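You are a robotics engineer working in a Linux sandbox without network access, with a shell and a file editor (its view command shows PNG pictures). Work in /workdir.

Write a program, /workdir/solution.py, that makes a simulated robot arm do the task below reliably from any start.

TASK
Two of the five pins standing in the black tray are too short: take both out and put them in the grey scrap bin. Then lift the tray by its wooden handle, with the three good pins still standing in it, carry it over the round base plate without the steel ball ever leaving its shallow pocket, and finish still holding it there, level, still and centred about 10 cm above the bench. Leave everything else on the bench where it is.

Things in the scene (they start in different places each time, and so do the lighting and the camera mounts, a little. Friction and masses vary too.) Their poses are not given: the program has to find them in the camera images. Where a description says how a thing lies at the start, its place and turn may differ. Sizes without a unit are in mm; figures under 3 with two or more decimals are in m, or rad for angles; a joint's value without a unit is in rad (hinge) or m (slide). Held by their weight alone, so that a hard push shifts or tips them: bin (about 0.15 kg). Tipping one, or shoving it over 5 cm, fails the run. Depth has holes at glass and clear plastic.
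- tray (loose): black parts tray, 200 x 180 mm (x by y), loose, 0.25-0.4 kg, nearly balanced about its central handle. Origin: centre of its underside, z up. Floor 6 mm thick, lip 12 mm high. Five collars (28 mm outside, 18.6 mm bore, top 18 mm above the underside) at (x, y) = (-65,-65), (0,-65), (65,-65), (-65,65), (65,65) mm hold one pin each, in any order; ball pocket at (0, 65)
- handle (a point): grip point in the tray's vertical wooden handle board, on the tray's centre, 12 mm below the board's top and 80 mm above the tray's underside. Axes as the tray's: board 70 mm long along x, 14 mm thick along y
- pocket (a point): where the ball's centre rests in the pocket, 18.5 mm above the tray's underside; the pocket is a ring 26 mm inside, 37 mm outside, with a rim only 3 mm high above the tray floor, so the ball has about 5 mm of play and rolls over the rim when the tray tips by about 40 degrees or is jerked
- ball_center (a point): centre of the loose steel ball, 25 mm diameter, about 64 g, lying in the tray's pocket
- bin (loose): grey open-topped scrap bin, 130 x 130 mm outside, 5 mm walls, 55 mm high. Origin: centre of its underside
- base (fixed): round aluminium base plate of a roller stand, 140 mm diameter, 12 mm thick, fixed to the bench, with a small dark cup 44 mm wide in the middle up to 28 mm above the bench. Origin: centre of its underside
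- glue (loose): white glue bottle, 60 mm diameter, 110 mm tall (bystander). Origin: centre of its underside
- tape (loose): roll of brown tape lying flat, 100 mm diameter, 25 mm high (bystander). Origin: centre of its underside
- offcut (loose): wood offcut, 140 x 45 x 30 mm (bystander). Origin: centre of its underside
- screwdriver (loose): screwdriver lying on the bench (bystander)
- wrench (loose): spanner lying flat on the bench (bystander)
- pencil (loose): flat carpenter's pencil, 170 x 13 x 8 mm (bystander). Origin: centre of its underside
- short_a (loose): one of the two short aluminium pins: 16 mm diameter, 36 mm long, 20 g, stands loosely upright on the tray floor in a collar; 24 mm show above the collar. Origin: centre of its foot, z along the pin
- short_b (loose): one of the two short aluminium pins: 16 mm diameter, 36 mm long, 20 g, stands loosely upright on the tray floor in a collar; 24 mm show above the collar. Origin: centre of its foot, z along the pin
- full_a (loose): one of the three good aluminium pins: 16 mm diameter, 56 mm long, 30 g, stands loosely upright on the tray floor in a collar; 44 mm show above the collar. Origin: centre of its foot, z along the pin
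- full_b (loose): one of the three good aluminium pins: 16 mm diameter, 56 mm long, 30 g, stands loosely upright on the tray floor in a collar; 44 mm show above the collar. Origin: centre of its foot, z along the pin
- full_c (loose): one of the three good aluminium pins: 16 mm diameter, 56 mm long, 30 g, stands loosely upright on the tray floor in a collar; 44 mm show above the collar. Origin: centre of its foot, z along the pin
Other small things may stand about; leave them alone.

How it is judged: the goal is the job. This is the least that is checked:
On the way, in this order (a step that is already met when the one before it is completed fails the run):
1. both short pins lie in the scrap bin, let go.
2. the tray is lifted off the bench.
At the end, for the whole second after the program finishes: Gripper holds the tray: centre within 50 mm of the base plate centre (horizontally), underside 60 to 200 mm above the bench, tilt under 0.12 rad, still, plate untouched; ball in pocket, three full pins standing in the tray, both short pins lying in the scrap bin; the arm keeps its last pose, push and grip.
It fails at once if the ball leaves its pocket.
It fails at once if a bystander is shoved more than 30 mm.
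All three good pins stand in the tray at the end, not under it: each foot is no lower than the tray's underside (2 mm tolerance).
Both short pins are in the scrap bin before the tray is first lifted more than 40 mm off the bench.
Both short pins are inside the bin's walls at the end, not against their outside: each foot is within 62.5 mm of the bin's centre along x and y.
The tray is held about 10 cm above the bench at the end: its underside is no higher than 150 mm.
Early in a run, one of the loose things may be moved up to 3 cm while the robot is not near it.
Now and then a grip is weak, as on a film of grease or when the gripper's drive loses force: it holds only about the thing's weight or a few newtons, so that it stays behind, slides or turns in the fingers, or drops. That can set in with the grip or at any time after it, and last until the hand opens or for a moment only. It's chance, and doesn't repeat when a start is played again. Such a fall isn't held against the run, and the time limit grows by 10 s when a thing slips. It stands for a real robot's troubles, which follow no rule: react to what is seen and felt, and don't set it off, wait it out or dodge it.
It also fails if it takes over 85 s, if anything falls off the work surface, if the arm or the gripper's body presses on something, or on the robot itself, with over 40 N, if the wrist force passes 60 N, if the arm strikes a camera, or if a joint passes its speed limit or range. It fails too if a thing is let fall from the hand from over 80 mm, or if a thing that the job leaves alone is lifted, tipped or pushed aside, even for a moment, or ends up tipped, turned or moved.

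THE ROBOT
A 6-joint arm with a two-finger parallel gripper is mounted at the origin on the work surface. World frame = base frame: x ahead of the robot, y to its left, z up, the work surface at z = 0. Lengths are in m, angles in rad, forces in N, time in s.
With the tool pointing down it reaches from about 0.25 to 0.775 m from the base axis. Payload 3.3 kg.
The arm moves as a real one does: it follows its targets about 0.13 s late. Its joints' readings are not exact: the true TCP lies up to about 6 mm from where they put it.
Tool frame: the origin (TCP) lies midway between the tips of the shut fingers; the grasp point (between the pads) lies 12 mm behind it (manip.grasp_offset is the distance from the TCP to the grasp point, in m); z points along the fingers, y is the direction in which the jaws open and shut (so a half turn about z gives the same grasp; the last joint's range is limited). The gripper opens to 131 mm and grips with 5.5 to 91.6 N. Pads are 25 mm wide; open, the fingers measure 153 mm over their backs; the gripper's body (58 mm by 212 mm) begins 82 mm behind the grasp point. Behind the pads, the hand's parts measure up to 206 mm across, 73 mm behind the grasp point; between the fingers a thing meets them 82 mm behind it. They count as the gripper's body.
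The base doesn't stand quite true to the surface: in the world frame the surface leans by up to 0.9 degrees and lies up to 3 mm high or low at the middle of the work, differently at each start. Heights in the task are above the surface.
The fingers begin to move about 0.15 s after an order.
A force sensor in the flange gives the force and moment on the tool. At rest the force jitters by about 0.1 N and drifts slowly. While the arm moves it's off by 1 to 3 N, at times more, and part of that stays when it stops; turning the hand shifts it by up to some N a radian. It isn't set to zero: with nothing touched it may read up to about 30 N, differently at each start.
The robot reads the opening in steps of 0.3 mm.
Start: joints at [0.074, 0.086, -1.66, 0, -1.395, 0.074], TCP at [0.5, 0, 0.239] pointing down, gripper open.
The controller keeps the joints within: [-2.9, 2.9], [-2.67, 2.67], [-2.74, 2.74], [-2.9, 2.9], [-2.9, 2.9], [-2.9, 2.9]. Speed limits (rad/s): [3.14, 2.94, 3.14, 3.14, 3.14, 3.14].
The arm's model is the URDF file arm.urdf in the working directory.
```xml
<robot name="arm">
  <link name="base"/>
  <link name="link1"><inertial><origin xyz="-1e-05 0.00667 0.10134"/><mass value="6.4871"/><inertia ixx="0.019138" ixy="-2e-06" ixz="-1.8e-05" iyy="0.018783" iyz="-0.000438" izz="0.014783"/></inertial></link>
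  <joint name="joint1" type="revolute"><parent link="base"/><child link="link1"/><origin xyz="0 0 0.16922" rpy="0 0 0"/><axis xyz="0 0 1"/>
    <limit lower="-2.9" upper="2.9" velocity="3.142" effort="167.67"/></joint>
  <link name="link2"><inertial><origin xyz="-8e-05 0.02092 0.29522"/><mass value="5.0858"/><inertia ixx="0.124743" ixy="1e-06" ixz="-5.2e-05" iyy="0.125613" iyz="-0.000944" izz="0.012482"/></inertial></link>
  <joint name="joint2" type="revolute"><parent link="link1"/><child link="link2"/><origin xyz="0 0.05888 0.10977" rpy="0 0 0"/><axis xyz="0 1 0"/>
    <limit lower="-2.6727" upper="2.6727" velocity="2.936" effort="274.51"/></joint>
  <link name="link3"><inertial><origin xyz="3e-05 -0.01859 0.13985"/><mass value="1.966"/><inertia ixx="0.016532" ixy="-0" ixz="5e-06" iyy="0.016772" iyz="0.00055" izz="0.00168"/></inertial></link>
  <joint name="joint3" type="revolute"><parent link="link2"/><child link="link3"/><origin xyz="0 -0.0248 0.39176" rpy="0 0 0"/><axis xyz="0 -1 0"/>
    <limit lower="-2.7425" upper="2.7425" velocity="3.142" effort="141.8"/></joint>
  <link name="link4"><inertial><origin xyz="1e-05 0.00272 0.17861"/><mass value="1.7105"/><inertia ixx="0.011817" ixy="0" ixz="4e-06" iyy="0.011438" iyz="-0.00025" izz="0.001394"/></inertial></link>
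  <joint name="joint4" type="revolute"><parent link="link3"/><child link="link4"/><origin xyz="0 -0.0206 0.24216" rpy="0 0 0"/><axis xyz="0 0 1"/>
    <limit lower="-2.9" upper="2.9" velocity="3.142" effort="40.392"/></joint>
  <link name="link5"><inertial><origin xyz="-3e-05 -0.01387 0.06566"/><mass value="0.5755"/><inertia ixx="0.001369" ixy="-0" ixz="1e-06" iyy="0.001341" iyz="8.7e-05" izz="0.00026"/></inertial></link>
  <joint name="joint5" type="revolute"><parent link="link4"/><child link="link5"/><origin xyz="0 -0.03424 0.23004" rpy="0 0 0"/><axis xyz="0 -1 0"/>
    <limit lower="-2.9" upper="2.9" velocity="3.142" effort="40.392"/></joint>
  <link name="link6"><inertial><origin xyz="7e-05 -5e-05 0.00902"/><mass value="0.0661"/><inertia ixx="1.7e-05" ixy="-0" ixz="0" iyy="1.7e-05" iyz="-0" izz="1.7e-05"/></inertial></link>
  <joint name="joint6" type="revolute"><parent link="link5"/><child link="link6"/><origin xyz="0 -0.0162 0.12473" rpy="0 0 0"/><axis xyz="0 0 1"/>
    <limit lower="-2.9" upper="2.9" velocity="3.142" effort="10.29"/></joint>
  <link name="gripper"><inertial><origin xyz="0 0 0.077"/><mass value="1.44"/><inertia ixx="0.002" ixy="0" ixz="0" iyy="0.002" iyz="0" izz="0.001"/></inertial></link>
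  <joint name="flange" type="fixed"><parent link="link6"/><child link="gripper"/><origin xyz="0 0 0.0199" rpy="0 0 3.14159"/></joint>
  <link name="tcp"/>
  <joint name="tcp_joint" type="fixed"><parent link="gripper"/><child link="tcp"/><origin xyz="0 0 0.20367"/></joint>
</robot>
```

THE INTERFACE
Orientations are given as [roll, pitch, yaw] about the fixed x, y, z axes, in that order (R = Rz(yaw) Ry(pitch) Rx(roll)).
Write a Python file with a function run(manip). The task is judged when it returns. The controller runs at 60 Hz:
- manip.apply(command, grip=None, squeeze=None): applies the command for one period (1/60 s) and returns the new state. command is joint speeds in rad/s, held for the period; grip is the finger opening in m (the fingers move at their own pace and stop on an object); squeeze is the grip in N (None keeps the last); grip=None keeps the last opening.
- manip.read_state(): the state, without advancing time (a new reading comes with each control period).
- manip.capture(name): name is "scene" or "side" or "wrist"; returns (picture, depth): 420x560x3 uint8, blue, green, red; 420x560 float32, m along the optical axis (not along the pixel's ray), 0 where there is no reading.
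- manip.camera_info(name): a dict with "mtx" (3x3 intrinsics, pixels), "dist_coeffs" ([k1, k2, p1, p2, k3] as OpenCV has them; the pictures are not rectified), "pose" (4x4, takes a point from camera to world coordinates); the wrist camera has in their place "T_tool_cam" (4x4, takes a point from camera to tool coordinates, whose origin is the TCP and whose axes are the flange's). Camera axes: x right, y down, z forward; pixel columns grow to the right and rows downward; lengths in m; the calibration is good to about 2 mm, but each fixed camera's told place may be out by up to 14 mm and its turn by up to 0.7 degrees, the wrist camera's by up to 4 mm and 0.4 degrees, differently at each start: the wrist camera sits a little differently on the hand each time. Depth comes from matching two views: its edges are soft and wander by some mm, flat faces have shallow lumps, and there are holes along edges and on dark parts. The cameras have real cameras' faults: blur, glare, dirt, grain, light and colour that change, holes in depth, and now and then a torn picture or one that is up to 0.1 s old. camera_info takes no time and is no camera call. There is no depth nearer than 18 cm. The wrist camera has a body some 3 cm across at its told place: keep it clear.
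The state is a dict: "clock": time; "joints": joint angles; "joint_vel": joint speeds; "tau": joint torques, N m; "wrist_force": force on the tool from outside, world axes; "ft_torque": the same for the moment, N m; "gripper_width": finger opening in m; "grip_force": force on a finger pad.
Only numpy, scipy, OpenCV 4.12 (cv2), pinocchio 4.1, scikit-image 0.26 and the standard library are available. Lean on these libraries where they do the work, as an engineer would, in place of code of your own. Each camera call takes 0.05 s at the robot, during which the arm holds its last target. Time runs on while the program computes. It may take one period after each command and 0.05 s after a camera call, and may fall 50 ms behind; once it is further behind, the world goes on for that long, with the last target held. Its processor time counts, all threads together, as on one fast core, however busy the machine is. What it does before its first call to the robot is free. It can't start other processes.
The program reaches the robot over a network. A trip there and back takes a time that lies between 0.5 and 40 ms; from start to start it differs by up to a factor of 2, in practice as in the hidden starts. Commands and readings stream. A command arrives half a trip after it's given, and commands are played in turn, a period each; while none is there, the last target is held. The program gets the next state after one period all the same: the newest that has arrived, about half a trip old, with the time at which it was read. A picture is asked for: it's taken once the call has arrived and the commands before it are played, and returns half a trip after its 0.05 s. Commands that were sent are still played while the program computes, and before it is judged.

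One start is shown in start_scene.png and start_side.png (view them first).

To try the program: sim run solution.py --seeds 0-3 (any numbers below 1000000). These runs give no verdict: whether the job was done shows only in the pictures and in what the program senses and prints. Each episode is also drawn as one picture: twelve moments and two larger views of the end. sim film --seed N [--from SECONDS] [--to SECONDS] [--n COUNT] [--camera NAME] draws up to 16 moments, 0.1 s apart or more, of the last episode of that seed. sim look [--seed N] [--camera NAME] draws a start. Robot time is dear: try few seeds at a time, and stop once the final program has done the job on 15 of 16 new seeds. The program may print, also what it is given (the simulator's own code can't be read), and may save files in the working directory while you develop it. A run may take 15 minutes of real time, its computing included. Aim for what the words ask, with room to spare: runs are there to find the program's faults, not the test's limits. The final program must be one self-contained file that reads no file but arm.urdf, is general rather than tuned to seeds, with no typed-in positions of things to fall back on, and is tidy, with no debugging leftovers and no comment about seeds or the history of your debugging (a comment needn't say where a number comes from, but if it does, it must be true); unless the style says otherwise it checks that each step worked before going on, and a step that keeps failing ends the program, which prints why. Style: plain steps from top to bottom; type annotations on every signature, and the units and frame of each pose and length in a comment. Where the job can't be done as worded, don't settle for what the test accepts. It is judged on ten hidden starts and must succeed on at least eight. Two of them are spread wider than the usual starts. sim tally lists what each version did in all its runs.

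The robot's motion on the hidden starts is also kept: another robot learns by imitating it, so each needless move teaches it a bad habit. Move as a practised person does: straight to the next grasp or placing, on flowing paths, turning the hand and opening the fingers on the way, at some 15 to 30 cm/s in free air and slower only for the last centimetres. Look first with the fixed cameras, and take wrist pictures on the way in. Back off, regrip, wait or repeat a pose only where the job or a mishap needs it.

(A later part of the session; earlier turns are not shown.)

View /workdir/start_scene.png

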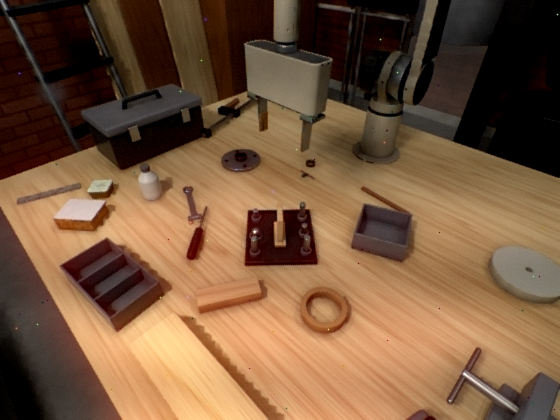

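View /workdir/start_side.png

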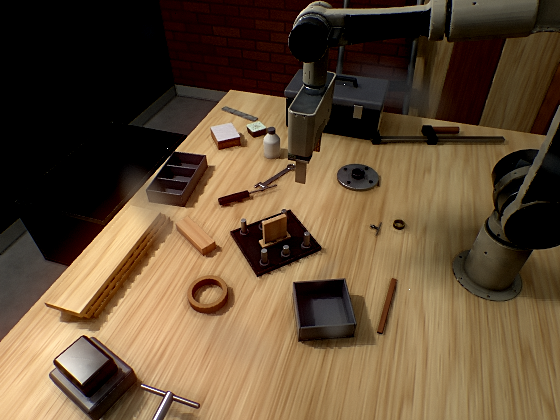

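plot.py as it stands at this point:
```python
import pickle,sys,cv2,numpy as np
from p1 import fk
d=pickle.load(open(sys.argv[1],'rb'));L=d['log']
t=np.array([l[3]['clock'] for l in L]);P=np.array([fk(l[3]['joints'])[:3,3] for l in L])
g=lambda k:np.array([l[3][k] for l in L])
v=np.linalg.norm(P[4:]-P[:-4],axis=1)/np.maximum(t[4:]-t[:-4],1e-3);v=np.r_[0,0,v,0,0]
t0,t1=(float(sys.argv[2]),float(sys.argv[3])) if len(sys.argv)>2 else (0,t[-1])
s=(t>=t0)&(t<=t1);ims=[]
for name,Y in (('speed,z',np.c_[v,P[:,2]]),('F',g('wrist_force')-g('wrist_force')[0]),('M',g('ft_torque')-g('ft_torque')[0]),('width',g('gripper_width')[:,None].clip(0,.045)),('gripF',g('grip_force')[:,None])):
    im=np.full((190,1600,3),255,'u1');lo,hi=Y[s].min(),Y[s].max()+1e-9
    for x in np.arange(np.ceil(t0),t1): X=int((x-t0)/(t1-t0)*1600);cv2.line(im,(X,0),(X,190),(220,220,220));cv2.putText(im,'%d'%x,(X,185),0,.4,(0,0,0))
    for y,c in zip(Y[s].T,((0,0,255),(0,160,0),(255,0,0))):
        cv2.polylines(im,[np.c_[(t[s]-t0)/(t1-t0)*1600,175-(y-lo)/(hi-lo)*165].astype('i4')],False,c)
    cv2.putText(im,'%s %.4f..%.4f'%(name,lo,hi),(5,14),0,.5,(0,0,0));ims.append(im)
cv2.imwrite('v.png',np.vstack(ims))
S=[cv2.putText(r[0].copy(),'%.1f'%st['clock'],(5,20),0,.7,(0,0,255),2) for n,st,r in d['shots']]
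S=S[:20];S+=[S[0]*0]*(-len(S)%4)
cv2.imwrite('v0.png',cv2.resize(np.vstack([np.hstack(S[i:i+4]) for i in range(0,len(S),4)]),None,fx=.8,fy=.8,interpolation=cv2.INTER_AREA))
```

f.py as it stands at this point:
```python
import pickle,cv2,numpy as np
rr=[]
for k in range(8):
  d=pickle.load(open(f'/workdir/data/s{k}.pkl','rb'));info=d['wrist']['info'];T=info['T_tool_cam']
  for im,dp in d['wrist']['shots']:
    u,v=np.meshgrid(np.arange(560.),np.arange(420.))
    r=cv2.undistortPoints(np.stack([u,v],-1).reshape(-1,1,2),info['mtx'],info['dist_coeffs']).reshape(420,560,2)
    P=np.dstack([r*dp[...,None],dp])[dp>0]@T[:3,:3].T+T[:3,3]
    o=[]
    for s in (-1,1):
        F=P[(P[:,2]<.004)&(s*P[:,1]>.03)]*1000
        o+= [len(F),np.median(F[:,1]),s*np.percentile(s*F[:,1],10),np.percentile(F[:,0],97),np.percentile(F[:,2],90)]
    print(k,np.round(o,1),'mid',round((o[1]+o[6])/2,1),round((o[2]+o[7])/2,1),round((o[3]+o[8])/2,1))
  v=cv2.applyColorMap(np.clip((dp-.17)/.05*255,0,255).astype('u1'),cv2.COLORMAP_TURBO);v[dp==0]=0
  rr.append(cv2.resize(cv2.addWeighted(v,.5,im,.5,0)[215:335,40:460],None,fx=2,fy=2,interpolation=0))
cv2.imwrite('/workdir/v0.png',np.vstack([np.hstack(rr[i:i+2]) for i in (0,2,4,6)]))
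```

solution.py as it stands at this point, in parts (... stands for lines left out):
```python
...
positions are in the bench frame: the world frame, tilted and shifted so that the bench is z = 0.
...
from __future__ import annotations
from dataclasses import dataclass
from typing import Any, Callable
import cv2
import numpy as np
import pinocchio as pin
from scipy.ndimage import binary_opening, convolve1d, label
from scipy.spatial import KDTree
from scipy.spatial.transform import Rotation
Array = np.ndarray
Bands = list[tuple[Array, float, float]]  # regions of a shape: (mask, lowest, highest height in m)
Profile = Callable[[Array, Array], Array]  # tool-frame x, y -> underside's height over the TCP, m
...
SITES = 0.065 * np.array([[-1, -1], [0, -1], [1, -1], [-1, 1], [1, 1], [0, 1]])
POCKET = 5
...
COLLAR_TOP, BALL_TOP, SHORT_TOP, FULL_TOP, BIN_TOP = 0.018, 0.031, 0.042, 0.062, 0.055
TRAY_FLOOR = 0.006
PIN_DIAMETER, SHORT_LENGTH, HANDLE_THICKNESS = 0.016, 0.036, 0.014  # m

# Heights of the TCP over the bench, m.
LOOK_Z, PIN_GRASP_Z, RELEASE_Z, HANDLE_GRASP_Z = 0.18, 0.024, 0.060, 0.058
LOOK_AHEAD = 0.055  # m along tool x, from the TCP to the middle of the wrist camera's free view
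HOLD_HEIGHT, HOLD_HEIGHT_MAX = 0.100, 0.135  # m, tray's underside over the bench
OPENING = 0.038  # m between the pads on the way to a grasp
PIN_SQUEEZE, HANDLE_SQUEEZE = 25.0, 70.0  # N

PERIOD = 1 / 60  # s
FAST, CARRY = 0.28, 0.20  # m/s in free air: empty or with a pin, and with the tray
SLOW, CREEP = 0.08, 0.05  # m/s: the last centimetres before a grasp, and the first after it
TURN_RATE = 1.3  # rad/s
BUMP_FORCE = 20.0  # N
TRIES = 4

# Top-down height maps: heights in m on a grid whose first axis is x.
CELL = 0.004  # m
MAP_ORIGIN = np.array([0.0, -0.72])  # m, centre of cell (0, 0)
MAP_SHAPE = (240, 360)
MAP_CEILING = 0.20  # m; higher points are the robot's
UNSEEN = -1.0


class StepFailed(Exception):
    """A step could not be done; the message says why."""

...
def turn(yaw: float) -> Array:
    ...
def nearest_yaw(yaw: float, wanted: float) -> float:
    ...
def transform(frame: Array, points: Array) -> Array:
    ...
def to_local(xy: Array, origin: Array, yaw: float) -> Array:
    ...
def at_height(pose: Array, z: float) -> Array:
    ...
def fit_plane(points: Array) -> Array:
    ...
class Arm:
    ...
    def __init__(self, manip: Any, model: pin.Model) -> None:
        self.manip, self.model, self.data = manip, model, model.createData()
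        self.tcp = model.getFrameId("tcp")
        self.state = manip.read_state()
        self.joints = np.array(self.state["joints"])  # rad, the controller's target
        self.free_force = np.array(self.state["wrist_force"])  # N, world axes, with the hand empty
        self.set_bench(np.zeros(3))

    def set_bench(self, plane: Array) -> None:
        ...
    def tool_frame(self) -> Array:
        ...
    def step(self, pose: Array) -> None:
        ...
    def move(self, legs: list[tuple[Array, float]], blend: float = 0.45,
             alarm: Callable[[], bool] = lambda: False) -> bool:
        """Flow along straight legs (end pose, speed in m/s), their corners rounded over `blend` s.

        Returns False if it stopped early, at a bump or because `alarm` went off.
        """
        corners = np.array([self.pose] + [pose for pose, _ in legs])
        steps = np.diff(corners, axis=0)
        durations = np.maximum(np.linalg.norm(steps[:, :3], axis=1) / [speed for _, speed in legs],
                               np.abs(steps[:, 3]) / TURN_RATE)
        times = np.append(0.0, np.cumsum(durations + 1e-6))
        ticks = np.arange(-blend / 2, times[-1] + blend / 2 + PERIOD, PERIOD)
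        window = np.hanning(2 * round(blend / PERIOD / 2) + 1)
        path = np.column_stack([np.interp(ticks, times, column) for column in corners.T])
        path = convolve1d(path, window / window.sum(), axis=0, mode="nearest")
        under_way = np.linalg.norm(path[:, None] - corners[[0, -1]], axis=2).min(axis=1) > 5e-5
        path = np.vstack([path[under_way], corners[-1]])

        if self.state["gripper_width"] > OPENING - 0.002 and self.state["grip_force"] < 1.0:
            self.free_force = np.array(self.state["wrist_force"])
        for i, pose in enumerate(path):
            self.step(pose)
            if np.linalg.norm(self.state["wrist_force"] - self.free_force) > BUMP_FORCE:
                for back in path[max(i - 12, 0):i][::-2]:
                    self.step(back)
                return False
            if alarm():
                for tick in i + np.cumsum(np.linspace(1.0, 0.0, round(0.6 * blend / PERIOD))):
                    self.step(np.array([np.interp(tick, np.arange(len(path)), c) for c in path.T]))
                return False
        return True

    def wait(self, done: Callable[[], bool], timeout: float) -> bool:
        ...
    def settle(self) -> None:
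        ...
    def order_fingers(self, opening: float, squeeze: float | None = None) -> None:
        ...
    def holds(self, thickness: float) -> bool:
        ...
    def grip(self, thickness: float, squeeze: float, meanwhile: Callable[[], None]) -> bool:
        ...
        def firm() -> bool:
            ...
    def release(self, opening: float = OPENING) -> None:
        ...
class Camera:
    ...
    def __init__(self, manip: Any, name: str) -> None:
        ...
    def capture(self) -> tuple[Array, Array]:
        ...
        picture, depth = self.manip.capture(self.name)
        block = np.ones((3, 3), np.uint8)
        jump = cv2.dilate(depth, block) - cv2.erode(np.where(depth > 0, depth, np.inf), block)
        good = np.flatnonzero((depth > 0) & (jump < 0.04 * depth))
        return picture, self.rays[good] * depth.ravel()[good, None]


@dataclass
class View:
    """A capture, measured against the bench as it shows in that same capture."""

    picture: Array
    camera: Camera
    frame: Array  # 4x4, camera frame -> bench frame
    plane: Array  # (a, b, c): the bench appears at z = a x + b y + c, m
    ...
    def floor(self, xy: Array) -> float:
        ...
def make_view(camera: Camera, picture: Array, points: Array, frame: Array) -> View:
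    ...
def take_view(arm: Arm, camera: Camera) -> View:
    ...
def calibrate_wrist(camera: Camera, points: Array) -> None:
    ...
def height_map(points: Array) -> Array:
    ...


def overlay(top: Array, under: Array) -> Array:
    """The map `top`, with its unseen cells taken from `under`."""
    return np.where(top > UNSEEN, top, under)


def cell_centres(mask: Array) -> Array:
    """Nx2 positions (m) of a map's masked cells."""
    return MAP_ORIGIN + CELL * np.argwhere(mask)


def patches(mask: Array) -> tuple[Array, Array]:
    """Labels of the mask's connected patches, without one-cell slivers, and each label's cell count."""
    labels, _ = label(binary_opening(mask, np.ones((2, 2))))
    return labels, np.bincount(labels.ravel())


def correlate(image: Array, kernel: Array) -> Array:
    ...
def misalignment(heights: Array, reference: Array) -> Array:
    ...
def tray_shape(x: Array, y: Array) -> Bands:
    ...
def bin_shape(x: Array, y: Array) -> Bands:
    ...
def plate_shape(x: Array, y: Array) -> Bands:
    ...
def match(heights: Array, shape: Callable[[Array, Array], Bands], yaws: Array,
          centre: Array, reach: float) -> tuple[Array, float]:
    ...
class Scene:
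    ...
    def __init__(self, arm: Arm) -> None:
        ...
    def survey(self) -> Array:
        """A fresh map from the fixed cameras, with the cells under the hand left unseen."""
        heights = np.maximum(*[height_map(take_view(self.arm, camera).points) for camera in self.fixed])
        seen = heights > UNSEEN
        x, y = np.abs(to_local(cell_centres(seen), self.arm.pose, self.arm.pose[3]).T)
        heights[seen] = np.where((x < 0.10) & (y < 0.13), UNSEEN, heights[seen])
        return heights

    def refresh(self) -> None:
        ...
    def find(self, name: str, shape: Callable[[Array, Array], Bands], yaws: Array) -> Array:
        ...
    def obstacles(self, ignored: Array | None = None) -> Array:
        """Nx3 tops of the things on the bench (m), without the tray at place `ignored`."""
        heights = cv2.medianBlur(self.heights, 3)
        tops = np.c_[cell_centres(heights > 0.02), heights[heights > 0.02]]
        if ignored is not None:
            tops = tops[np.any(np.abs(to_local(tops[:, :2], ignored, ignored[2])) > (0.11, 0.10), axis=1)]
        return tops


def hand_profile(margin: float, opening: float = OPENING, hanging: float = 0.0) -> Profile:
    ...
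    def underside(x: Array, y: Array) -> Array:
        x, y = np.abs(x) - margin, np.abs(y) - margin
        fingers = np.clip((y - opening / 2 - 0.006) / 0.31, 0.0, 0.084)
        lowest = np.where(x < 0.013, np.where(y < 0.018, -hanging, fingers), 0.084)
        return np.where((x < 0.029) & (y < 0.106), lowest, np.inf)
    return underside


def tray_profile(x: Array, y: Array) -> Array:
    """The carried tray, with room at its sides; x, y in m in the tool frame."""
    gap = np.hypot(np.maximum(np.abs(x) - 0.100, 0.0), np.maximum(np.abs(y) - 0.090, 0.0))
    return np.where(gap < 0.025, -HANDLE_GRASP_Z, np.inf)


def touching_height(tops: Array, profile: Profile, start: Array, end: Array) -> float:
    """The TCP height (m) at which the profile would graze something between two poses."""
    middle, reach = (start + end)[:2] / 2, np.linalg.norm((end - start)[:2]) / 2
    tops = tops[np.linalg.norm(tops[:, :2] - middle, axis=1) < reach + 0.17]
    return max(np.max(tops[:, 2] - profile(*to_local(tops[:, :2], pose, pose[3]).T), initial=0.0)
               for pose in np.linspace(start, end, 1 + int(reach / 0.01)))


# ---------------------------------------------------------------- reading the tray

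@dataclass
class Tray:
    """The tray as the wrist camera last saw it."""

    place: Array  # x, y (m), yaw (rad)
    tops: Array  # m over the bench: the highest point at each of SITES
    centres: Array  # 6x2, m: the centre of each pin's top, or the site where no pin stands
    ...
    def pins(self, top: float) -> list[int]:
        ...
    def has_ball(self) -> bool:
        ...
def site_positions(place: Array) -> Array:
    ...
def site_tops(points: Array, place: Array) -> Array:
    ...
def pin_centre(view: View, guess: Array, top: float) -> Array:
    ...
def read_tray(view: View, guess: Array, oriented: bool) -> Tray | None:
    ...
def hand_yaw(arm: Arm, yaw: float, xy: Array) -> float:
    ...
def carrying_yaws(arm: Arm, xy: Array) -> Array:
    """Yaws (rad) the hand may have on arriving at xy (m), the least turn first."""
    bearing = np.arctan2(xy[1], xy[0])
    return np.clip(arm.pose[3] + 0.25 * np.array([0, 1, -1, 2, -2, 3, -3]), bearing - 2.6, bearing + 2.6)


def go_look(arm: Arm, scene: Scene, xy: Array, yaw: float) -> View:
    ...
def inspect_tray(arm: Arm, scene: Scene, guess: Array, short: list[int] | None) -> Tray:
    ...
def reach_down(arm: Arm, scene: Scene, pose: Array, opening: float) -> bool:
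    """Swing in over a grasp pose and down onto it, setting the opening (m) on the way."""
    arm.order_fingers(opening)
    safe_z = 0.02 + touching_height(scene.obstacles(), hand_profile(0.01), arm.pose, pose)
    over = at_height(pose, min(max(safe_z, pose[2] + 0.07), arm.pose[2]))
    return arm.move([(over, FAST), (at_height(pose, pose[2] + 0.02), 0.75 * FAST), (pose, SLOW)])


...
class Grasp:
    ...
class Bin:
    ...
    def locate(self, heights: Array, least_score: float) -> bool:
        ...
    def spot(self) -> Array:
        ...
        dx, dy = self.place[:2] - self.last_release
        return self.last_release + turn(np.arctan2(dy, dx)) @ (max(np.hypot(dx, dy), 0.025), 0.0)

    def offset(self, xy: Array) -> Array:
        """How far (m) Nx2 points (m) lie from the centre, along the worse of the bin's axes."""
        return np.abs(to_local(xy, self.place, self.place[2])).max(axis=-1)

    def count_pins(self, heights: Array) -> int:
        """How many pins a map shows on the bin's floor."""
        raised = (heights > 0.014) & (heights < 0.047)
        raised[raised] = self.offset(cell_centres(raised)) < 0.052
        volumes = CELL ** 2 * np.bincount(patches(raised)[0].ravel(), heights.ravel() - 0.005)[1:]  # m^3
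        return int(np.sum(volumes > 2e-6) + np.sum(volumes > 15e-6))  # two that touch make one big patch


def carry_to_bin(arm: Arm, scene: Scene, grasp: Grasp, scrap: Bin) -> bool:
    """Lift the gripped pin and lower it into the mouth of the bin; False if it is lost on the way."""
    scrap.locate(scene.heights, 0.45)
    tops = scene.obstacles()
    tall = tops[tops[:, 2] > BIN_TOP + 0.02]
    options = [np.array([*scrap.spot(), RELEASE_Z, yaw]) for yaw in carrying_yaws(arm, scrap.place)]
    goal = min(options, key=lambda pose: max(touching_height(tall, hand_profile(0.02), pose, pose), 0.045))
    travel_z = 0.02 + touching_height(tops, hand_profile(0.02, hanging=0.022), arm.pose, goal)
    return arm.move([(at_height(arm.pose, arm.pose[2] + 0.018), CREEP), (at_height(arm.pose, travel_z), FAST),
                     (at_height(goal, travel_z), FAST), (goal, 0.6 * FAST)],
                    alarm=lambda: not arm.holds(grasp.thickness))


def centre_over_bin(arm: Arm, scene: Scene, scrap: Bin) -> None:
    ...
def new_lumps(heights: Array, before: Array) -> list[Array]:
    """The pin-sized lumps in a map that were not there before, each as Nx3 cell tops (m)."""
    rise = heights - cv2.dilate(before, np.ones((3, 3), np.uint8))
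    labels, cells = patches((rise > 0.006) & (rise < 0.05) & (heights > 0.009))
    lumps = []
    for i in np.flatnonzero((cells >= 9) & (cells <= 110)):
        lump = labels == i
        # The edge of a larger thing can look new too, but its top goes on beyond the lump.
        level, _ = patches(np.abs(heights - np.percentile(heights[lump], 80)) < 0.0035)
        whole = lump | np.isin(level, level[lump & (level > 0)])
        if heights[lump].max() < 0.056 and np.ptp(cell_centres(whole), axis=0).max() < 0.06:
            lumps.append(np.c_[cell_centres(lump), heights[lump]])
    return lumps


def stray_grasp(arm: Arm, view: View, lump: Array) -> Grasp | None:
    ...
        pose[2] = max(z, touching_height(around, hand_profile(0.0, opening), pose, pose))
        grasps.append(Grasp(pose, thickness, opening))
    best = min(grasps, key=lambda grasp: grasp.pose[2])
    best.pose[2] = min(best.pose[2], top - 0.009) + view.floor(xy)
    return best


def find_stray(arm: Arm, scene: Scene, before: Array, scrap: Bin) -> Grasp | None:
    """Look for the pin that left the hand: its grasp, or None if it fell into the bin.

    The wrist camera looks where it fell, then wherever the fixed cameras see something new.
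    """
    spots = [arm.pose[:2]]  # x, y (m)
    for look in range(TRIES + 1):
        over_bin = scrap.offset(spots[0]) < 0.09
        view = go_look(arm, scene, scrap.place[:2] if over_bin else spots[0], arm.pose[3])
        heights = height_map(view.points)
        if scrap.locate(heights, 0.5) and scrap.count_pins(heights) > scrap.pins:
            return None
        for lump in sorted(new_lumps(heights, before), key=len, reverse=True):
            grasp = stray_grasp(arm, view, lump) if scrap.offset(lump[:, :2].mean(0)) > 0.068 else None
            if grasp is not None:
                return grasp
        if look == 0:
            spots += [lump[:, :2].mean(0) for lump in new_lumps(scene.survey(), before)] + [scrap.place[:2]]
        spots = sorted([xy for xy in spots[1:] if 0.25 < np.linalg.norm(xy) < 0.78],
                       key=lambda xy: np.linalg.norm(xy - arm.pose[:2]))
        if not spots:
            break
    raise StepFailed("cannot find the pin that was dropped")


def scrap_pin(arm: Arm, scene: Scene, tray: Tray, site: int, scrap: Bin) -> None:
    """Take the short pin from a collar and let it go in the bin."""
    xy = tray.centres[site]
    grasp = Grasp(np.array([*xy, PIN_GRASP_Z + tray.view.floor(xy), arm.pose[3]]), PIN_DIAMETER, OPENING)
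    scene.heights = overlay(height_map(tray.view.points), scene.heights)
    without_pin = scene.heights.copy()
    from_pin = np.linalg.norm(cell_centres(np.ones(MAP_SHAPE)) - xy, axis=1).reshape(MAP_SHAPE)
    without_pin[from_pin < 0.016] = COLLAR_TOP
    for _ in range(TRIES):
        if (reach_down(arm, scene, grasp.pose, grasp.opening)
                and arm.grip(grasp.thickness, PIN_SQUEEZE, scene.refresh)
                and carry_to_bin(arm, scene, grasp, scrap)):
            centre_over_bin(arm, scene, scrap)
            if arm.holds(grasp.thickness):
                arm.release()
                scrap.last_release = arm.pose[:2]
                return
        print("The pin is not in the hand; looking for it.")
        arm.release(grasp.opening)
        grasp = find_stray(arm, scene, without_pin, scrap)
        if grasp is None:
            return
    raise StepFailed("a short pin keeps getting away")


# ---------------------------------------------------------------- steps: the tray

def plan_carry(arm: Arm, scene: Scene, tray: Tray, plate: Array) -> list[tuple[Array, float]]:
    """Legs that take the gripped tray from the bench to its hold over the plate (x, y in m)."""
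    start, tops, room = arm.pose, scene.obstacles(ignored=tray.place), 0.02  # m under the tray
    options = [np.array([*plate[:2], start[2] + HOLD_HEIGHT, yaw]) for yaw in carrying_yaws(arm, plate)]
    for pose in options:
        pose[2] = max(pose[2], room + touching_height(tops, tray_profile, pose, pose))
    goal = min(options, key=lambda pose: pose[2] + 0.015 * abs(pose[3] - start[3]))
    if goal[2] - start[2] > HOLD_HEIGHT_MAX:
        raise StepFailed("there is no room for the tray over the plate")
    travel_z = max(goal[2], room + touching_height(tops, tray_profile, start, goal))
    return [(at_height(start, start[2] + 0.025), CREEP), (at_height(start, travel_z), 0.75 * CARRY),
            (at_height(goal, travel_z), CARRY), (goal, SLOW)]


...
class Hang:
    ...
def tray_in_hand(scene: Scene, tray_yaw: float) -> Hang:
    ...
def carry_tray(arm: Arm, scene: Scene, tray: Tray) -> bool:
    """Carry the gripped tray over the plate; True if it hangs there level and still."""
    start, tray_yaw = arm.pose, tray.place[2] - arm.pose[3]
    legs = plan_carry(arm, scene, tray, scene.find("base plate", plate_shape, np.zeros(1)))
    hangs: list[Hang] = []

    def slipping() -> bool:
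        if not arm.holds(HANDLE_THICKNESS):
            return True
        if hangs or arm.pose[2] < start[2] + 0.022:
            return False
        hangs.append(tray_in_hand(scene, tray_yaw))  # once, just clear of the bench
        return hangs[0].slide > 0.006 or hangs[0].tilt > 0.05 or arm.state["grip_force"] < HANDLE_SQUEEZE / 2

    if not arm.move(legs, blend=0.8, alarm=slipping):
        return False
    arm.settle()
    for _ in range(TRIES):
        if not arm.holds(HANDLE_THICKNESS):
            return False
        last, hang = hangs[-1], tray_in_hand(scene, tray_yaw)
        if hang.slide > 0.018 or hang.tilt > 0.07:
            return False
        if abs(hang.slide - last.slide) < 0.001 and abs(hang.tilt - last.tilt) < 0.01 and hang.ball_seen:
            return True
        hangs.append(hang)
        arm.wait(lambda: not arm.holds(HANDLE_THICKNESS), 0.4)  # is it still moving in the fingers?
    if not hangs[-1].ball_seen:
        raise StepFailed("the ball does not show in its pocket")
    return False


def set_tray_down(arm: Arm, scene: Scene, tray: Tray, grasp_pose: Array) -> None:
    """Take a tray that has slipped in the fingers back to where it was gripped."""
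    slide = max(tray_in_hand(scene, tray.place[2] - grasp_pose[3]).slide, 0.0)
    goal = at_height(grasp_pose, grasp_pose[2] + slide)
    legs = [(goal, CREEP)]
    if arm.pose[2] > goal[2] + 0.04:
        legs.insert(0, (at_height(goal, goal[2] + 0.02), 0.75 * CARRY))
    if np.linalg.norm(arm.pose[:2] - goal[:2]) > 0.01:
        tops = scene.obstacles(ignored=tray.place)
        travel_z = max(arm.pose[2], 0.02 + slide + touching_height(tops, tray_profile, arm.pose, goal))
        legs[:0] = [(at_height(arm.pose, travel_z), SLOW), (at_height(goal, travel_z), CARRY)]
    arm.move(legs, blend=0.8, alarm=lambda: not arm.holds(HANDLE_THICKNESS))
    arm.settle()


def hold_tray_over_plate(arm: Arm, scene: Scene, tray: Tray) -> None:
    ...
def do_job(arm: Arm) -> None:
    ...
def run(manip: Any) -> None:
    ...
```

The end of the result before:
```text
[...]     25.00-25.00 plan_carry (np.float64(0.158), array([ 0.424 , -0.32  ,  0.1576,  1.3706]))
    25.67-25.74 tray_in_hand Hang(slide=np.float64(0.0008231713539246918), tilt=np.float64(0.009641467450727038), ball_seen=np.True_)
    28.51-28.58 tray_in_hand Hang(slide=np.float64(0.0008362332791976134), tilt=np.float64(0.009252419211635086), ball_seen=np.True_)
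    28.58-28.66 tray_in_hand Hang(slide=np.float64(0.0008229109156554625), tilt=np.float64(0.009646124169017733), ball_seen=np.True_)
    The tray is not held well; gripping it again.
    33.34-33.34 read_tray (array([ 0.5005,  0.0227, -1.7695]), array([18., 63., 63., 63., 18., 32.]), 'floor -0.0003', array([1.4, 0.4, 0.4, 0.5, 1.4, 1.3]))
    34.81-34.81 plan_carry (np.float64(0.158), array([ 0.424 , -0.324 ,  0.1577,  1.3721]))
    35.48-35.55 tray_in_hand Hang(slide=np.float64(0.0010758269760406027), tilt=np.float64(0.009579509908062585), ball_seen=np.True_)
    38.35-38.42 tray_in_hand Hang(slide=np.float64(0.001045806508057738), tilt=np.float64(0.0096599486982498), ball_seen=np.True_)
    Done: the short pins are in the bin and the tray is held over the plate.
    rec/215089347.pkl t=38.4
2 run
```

```bash
cd /workdir; python3 plot.py rec/215015660.pkl; python3 - <<'E'
import pickle,cv2,numpy as np
S=pickle.load(open('/workdir/rec/215015660.pkl','rb'))['shots']
S=[cv2.putText(r[0].copy(),'%.1f'%st['clock'],(5,20),0,.7,(0,0,255),2) for n,st,r in S if st['clock']>16]
S+=[S[0]*0]*(-len(S)%3)
cv2.imwrite('/workdir/v0.png',np.vstack([np.hstack(S[i:i+3]) for i in range(0,len(S),3)]))
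E
cat > replay.py <<'E'
import pickle,sys,numpy as np,cv2,pinocchio as pin
import solution as S
np.set_printoptions(precision=4,suppress=True,linewidth=200)
class Rep:
    def __init__(s,f): s.d=pickle.load(open(f,'rb')); s.i=0; s.k=0; s.st=s.d['shots'][0][1]
    def camera_info(s,n): return s.d['info'][n]
    def read_state(s): return s.st
    def capture(s,n):
        if s.k>=len(s.d['shots']): raise S.StepFailed('end of record')
        m,s.st,r=s.d['shots'][s.k]; s.k+=1
        if m!=n: raise S.StepFailed('diverged')
        s.i=int(np.searchsorted([l[3]['clock'] for l in s.d['log']],s.st['clock'],'right')); return r
    def apply(s,*a,**k):
        s.st=s.d['log'][min(s.i,len(s.d['log'])-1)][3]; s.i+=1; return s.st
def col(H,top=.16):
    v=cv2.applyColorMap(np.clip((H+.01)/top*255,0,255).astype('u1'),cv2.COLORMAP_TURBO);v[H<-.5]=0;return cv2.resize(v[::-1,::-1],None,fx=4,fy=4,interpolation=0)
E
cat > r1.py <<'E'
from replay import *
o=S.plan_carry
def pc(arm,scene,tray,plate):
    print(plate,arm.pose);tops=scene.obstacles(tray.place)
    for y in S.carrying_yaws(arm,plate):
        p=np.r_[plate[:2],0,y];print(y,S.touching_height(tops,S.tray_profile,p,p)-.058)
    cv2.imwrite('v.png',col(scene.heights));return o(arm,scene,tray,plate)
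S.plan_carry=pc
S.run(Rep(sys.argv[1]))
E
python3 r1.py rec/215070100.pkl; ls pics | tail -5
```

View /workdir/v.png

View /workdir/v0.png

```text
The pin is not in the hand; looking for it.
The pin is not in the hand; looking for it.
[ 0.372 -0.416  0.   ] [ 0.4773 -0.1158  0.0584 -0.3093]
-0.3093328636117407 0.1681964248418808
-0.05933286361174073 0.16244712471961975
-0.5593328636117407 0.1681964248418808
0.19066713638825927 0.15725520253181458
-0.8093328636117407 0.1660454124212265
0.4406671363882593 0.15182743966579437
-1.0593328636117407 0.16507814824581146
Stopped: there is no room for the tray over the plate.
film_20_11.png
film_22_12.png
film_22_13.png
film_24_14.png
film_24_15.png
```

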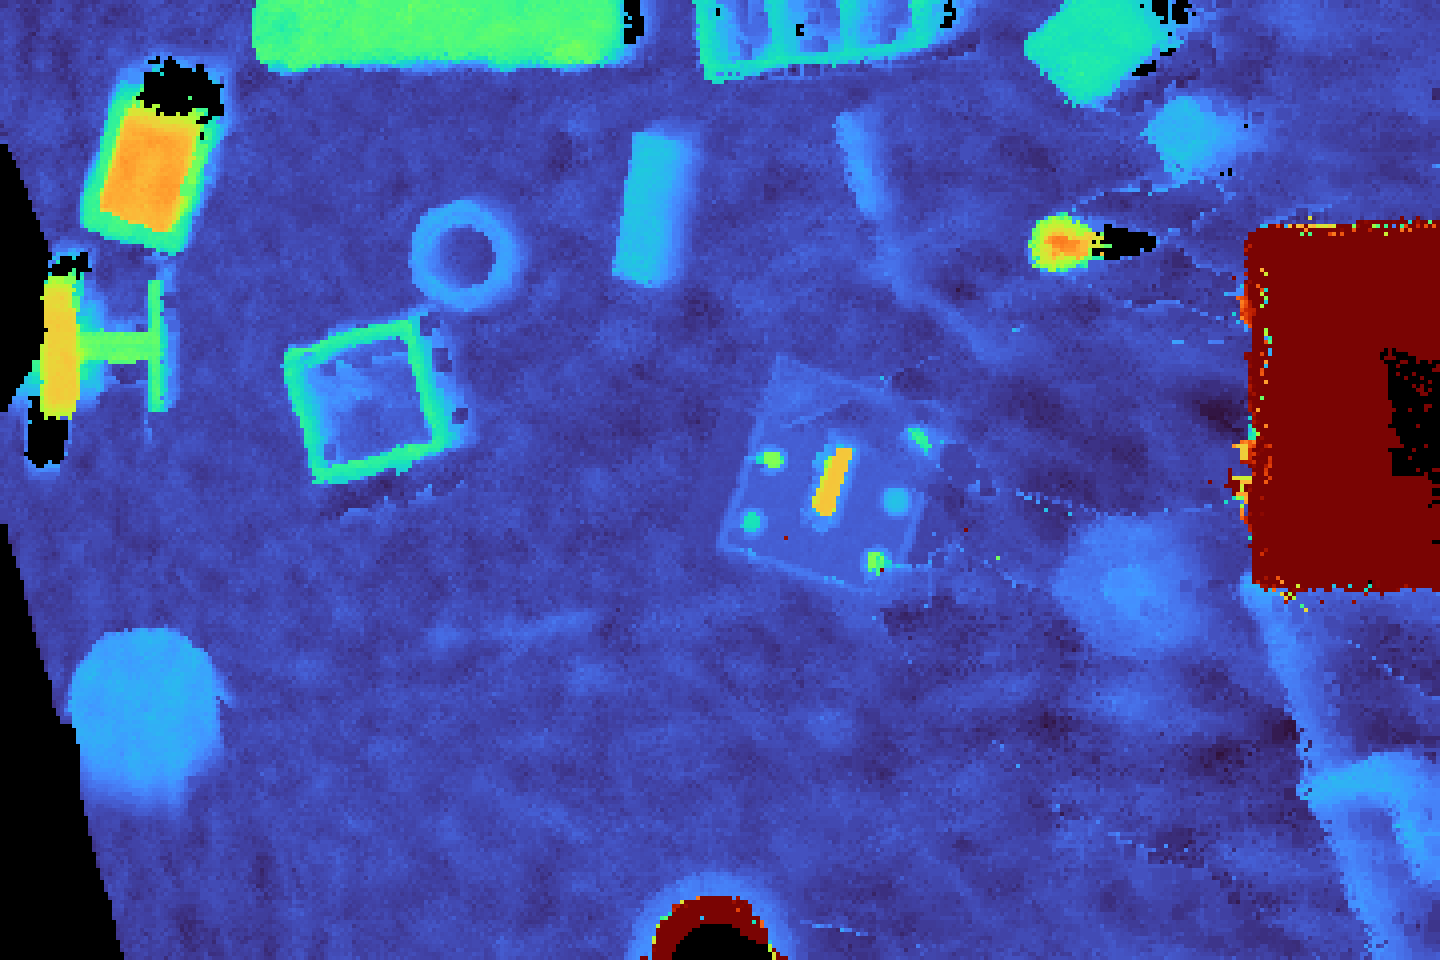

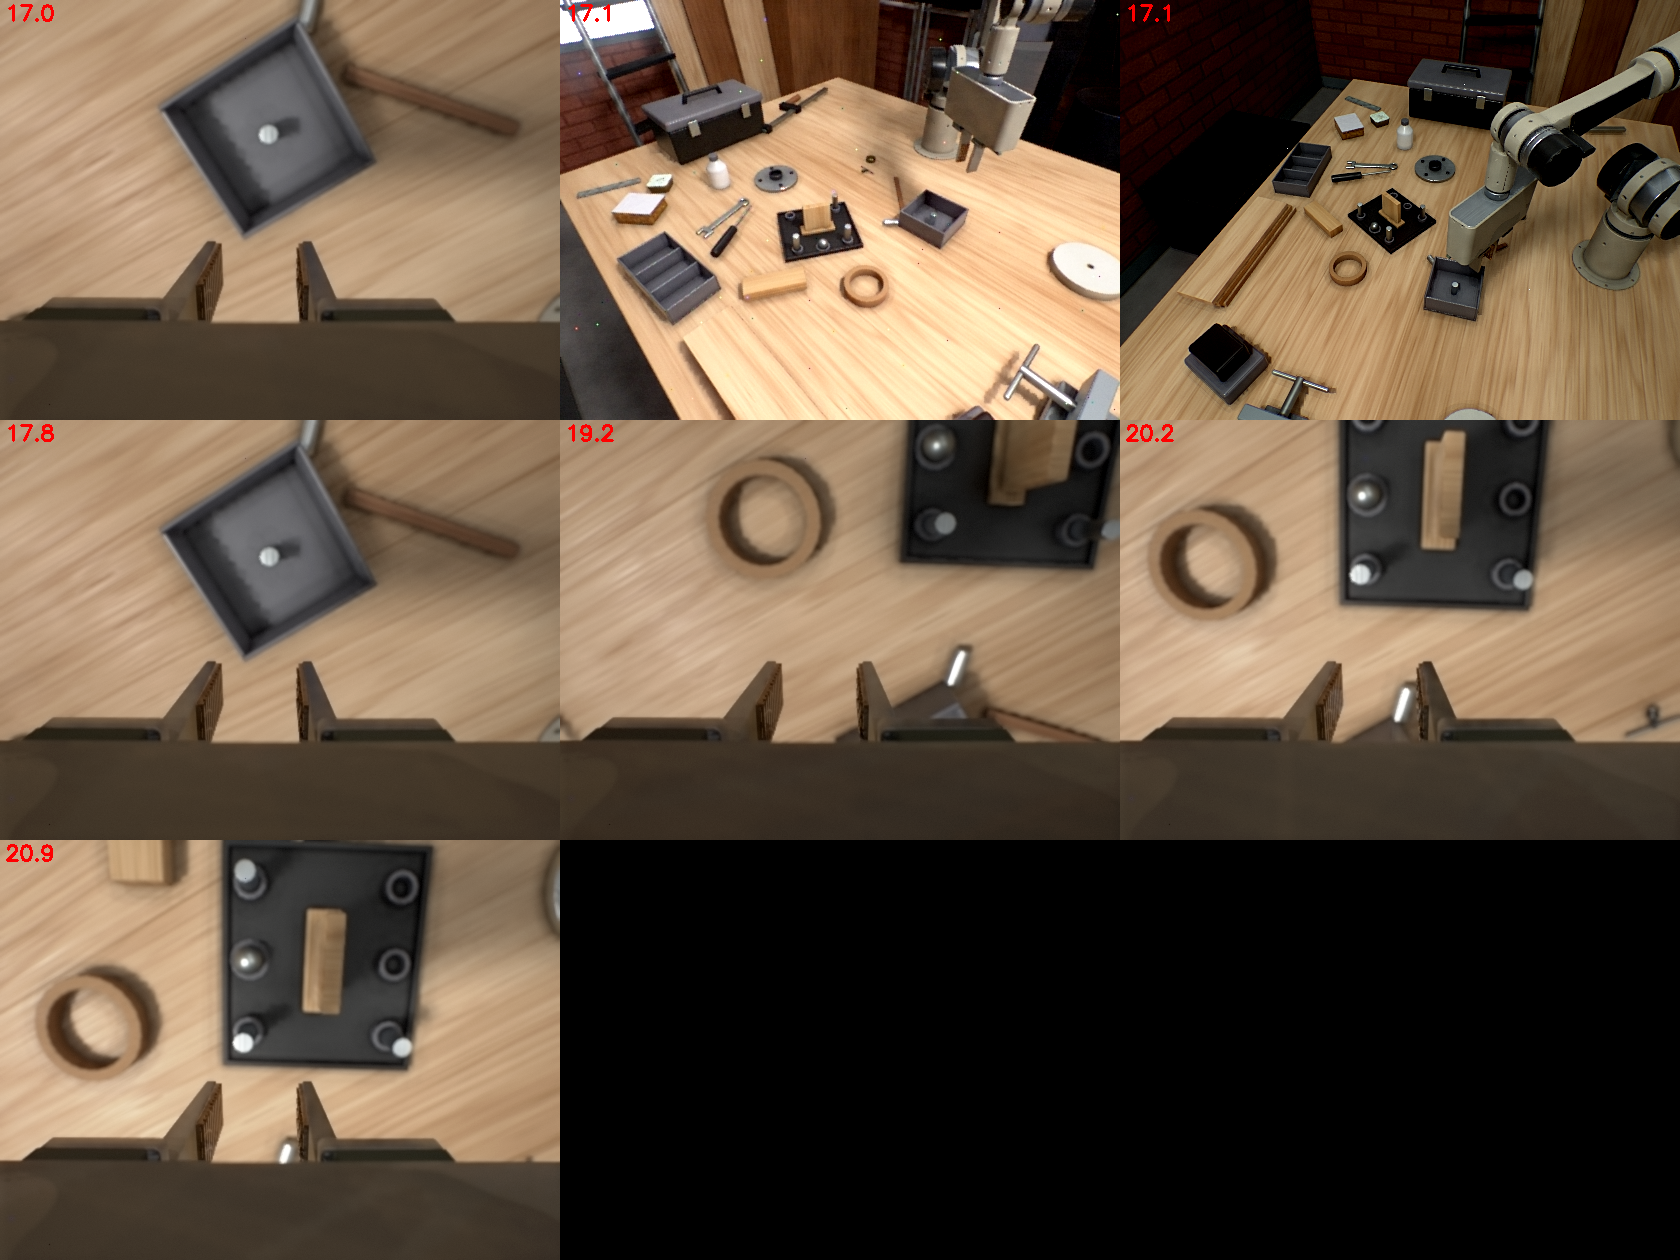

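```bash
cd /workdir; cat > ed.py <<'E'
s=open('solution.py').read()
def rep(a,b):
    global s
    assert s.count(a)==1,(s.count(a),a); s=s.replace(a,b)
def between(a,b,new):
    global s
    i=s.index(a); j=s.index(b,i); s=s[:i]+new+s[j:]
between('def tray_profile','def touching_height','''def tray_gap(x: Array, y: Array) -> Array:
    """How far (m) the points at tray-frame x, y (m) lie outside the tray's outline."""
    return np.hypot(np.maximum(np.abs(x) - 0.100, 0.0), np.maximum(np.abs(y) - 0.090, 0.0))


def tray_profile(margin: float) -> Profile:
    """The carried tray, widened by `margin` (m)."""
    return lambda x, y: np.where(tray_gap(x, y) < margin, -HANDLE_GRASP_Z, np.inf)


''')
rep('''            tops = tops[np.any(np.abs(to_local(tops[:, :2], ignored, ignored[2])) > (0.11, 0.10), axis=1)]''',
'''            tops = tops[tray_gap(*to_local(tops[:, :2], ignored, ignored[2]).T) > 0.01]''')
rep("HOLD_HEIGHT, HOLD_HEIGHT_MAX = 0.100, 0.135  # m, tray's underside over the bench",
'''HOLD_HEIGHTS = (0.100, 0.115, 0.130)  # m, the tray's underside over the bench, the best first
ROOM = 0.02  # m kept free around and under what is carried''')
between('def plan_carry','@dataclass\nclass Hang','''def hold_pose(arm: Arm, tops: Array, plate: Array) -> tuple[Array, float]:
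    """The pose in which to hold the gripped tray over the plate (m), and the gap (m) beside the tray.

    Only tall things near the plate make it turn, rise or give way from the centre.
    """
    tops = tops[np.linalg.norm(tops[:, :2] - plate[:2], axis=1) < 0.19]
    shifts = np.array([np.zeros(2)] + [turn(angle) @ (reach, 0.0) for reach in (0.008, 0.016, 0.024, 0.032)
                                       for angle in np.arange(8) * np.pi / 4])  # m
    options = []
    for height in HOLD_HEIGHTS:
        in_the_way = tops[tops[:, 2] > height - ROOM, :2]
        for yaw in carrying_yaws(arm, plate):
            local = to_local(in_the_way - shifts[:, None], plate, yaw)
            gaps = tray_gap(local[..., 0], local[..., 1]).min(axis=1, initial=ROOM)
            costs = 10 * (ROOM - gaps) + np.linalg.norm(shifts, axis=1) + height + 0.015 * abs(yaw - arm.pose[3])
            best = costs.argmin()
            pose = np.array([*(plate[:2] + shifts[best]), arm.pose[2] + height, yaw])
            options.append((costs[best], pose, gaps[best]))
    _, pose, gap = min(options, key=lambda option: option[0])
    if gap < CELL:
        raise StepFailed("there is no room for the tray over the plate")
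    return pose, gap


def plan_carry(arm: Arm, scene: Scene, tray: Tray) -> list[tuple[Array, float]]:
    """Legs (pose, speed in m/s) that take the gripped tray from the bench to its hold over the plate."""
    plate = scene.find("base plate", plate_shape, np.zeros(1))
    start, tops = arm.pose, scene.obstacles(ignored=tray.place)
    goal, gap = hold_pose(arm, tops, plate)
    travel_z = max(goal[2], ROOM + touching_height(tops, tray_profile(0.9 * gap), start, goal))
    return [(at_height(start, start[2] + 0.025), CREEP), (at_height(start, travel_z), 0.75 * CARRY),
            (at_height(goal, travel_z), CARRY), (goal, SLOW)]


''')
rep('plan_carry(arm, scene, tray, scene.find("base plate", plate_shape, np.zeros(1)))','plan_carry(arm, scene, tray)')
rep("0.02 + slide + touching_height(tops, tray_profile, arm.pose, goal))","ROOM + slide + touching_height(tops, tray_profile(CELL), arm.pose, goal))")
rep("arm.pose[3] + 0.25 * np.array([0, 1, -1, 2, -2, 3, -3])","arm.pose[3] + 0.13 * np.array(sorted(range(-6, 7), key=abs))")
rep("travel_z = 0.02 + touching_height(tops, hand_profile(0.02, hanging=0.022)","travel_z = ROOM + touching_height(tops, hand_profile(ROOM, hanging=0.022)")
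rep("touching_height(tall, hand_profile(0.02)","touching_height(tall, hand_profile(ROOM)")
rep("safe_z = 0.02 + touching","safe_z = ROOM + touching")
rep("ROOM = 0.02  # m kept free around and under what is carried","ROOM = 0.02  # m kept free around and under the hand and what it carries")
rep('''        self.set_bench(np.zeros(3))
''','''        self.set_bench(np.zeros(3))
        self.reached = self.pose[:2]  # x, y (m) of the TCP when the last move ended or met trouble
''')
rep('''            self.step(pose)
            if np''','''            self.step(pose)
            self.reached = self.tool_frame()[:2, 3]
            if np''')
rep('''MAP_CEILING =''','''MAP_XY = MAP_ORIGIN + CELL * np.moveaxis(np.indices(MAP_SHAPE), 0, -1)  # m, each cell's centre
MAP_CEILING =''')
between('def cell_centres','def patches','')
import re
s=s.replace("cell_centres(seen)","MAP_XY[seen]").replace("cell_centres(heights > 0.02)","MAP_XY[heights > 0.02]").replace("cell_centres(whole)","MAP_XY[whole]").replace("cell_centres(lump)","MAP_XY[lump]")
rep('''        seen = heights > UNSEEN
        x, y = np.abs(to_local(MAP_XY[seen], self.arm.pose, self.arm.pose[3]).T)
        heights[seen] = np.where((x < 0.10) & (y < 0.13), UNSEEN, heights[seen])
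''','''        heights[np.all(np.abs(to_local(MAP_XY, self.arm.pose, self.arm.pose[3])) < (0.10, 0.13), axis=-1)] = UNSEEN
''')
rep('''        raised = (heights > 0.014) & (heights < 0.047)
        raised[raised] = self.offset(cell_centres(raised)) < 0.052
''','''        raised = (heights > 0.014) & (heights < 0.047) & (self.offset(MAP_XY) < 0.052)
''')
rep('''    from_pin = np.linalg.norm(cell_centres(np.ones(MAP_SHAPE)) - xy, axis=1).reshape(MAP_SHAPE)
    without_pin[from_pin < 0.016] = COLLAR_TOP
''','''    without_pin[np.linalg.norm(MAP_XY - xy, axis=-1) < 0.016] = COLLAR_TOP
''')
rep('''    def count_pins(''','''    def drawn_into(self, heights: Array) -> Array:
        """The map with the bin as a block where it stands now, and bare bench where it may have stood."""
        offset = self.offset(MAP_XY)
        return np.where(offset < 0.066, BIN_TOP, np.where(offset < 0.12, 0.0, heights)).astype(np.float32)

    def count_pins(''')
between('def find_stray','def scrap_pin','''def find_stray(arm: Arm, scene: Scene, before: Array, tray: Tray, scrap: Bin) -> Grasp | None:
    """Look for the pin that left the hand: its grasp, or None if it fell into the bin.

    The wrist camera looks where it fell, then wherever something new shows, then at bin and tray.
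    """
    spot, seen, hints = arm.reached, [], []  # x, y (m)
    for _ in range(TRIES + 2):
        view = go_look(arm, scene, spot, arm.pose[3])
        heights = height_map(view.points)
        if scrap.locate(heights, 0.6) and scrap.count_pins(heights) > scrap.pins:
            return None
        background = scrap.drawn_into(before)
        for lump in sorted(new_lumps(heights, background), key=len, reverse=True):
            centre = lump[:, :2].mean(0)
            well_in_view = np.all(np.abs(to_local(centre, spot, arm.pose[3])) < (0.085, 0.17))
            grasp = stray_grasp(arm, view, lump) if well_in_view else None
            if grasp is not None:
                return grasp
            hints.append(centre)
        if not seen:
            afar = [lump[:, :2].mean(0) for lump in new_lumps(scene.survey(), background) if lump[:, 2].max() < 0.042]
            afar = [xy for xy in afar if tray_gap(*to_local(xy, tray.place, tray.place[2])) > 0.02]
            hints += sorted(afar, key=lambda xy: np.linalg.norm(xy - spot))[:3]
        seen.append(spot)
        unseen = [xy for xy in hints + [scrap.place[:2], tray.place[:2]]
                  if 0.25 < np.linalg.norm(xy) < 0.77 and np.linalg.norm(seen - xy, axis=1).min() > 0.03]
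        if not unseen:
            break
        spot = unseen[0]
    raise StepFailed("cannot find the pin that was dropped")


''')
rep("find_stray(arm, scene, without_pin, scrap)","find_stray(arm, scene, without_pin, tray, scrap)")
open('solution.py','w').write(s)
E
python3 ed.py; grep -n cell_centres solution.py
cat > r1.py <<'E'
from replay import *
import time
o=S.plan_carry
def pc(arm,scene,tray):
    t=time.process_time();r=o(arm,scene,tray);t=time.process_time()-t;p=scene.find('',S.plate_shape,[0]);print('plan %.3f'%t,p[:2],'shift',r[-1][0][:2]-p[:2],'turn %.2f'%(r[-1][0][3]-arm.pose[3]),'travel %.3f hold %.3f'%(r[1][0][2]-arm.pose[2],r[-1][0][2]-arm.pose[2]));return r
S.plan_carry=pc
for f in sys.argv[1:]: print(f);S.run(Rep(f))
E
python3 r1.py rec/*.pkl 2>&1 | grep -v Done
```

```text
rec/214547042.pkl
Stopped: diverged.
rec/214548865.pkl
Stopped: diverged.
rec/214740411.pkl
plan 0.032 [0.388 0.264] shift [0. 0.] turn 0.00 travel 0.100 hold 0.100
rec/214742984.pkl
The pin is not in the hand; looking for it.
Stopped: the gripper does not open.
rec/214744196.pkl
plan 0.095 [ 0.56  -0.388] shift [0. 0.] turn -0.13 travel 0.117 hold 0.100
rec/214744718.pkl
The pin is not in the hand; looking for it.
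Stopped: the gripper does not open.
rec/214770097.pkl
The pin is not in the hand; looking for it.
Stopped: the gripper does not open.
rec/214770829.pkl
plan 0.030 [ 0.4   -0.272] shift [0. 0.] turn 0.00 travel 0.100 hold 0.100
rec/214830264.pkl
plan 0.032 [0.568 0.416] shift [0. 0.] turn 0.00 travel 0.100 hold 0.100
rec/214830870.pkl
The pin is not in the hand; looking for it.
Stopped: the gripper does not open.
rec/214865465.pkl
The pin is not in the hand; looking for it.
The pin is not in the hand; looking for it.
plan 0.032 [0.332 0.28 ] shift [0. 0.] turn 0.00 travel 0.100 hold 0.100
rec/214870069.pkl
The pin is not in the hand; looking for it.
plan 0.031 [0.344 0.284] shift [0. 0.] turn 0.00 travel 0.100 hold 0.100
rec/215015660.pkl
The pin is not in the hand; looking for it.
The pin is not in the hand; looking for it.
The pin is not in the hand; looking for it.
Stopped: the gripper does not open.
rec/215035515.pkl
The pin is not in the hand; looking for it.
The pin is not in the hand; looking for it.
Stopped: diverged.
rec/215070100.pkl
The pin is not in the hand; looking for it.
The pin is not in the hand; looking for it.
plan 0.080 [ 0.372 -0.416] shift [0. 0.] turn 0.52 travel 0.100 hold 0.100
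Stopped: end of record.
rec/215089347.pkl
The pin is not in the hand; looking for it.
The grip is weak; closing again.
Stopped: the gripper does not open.
```

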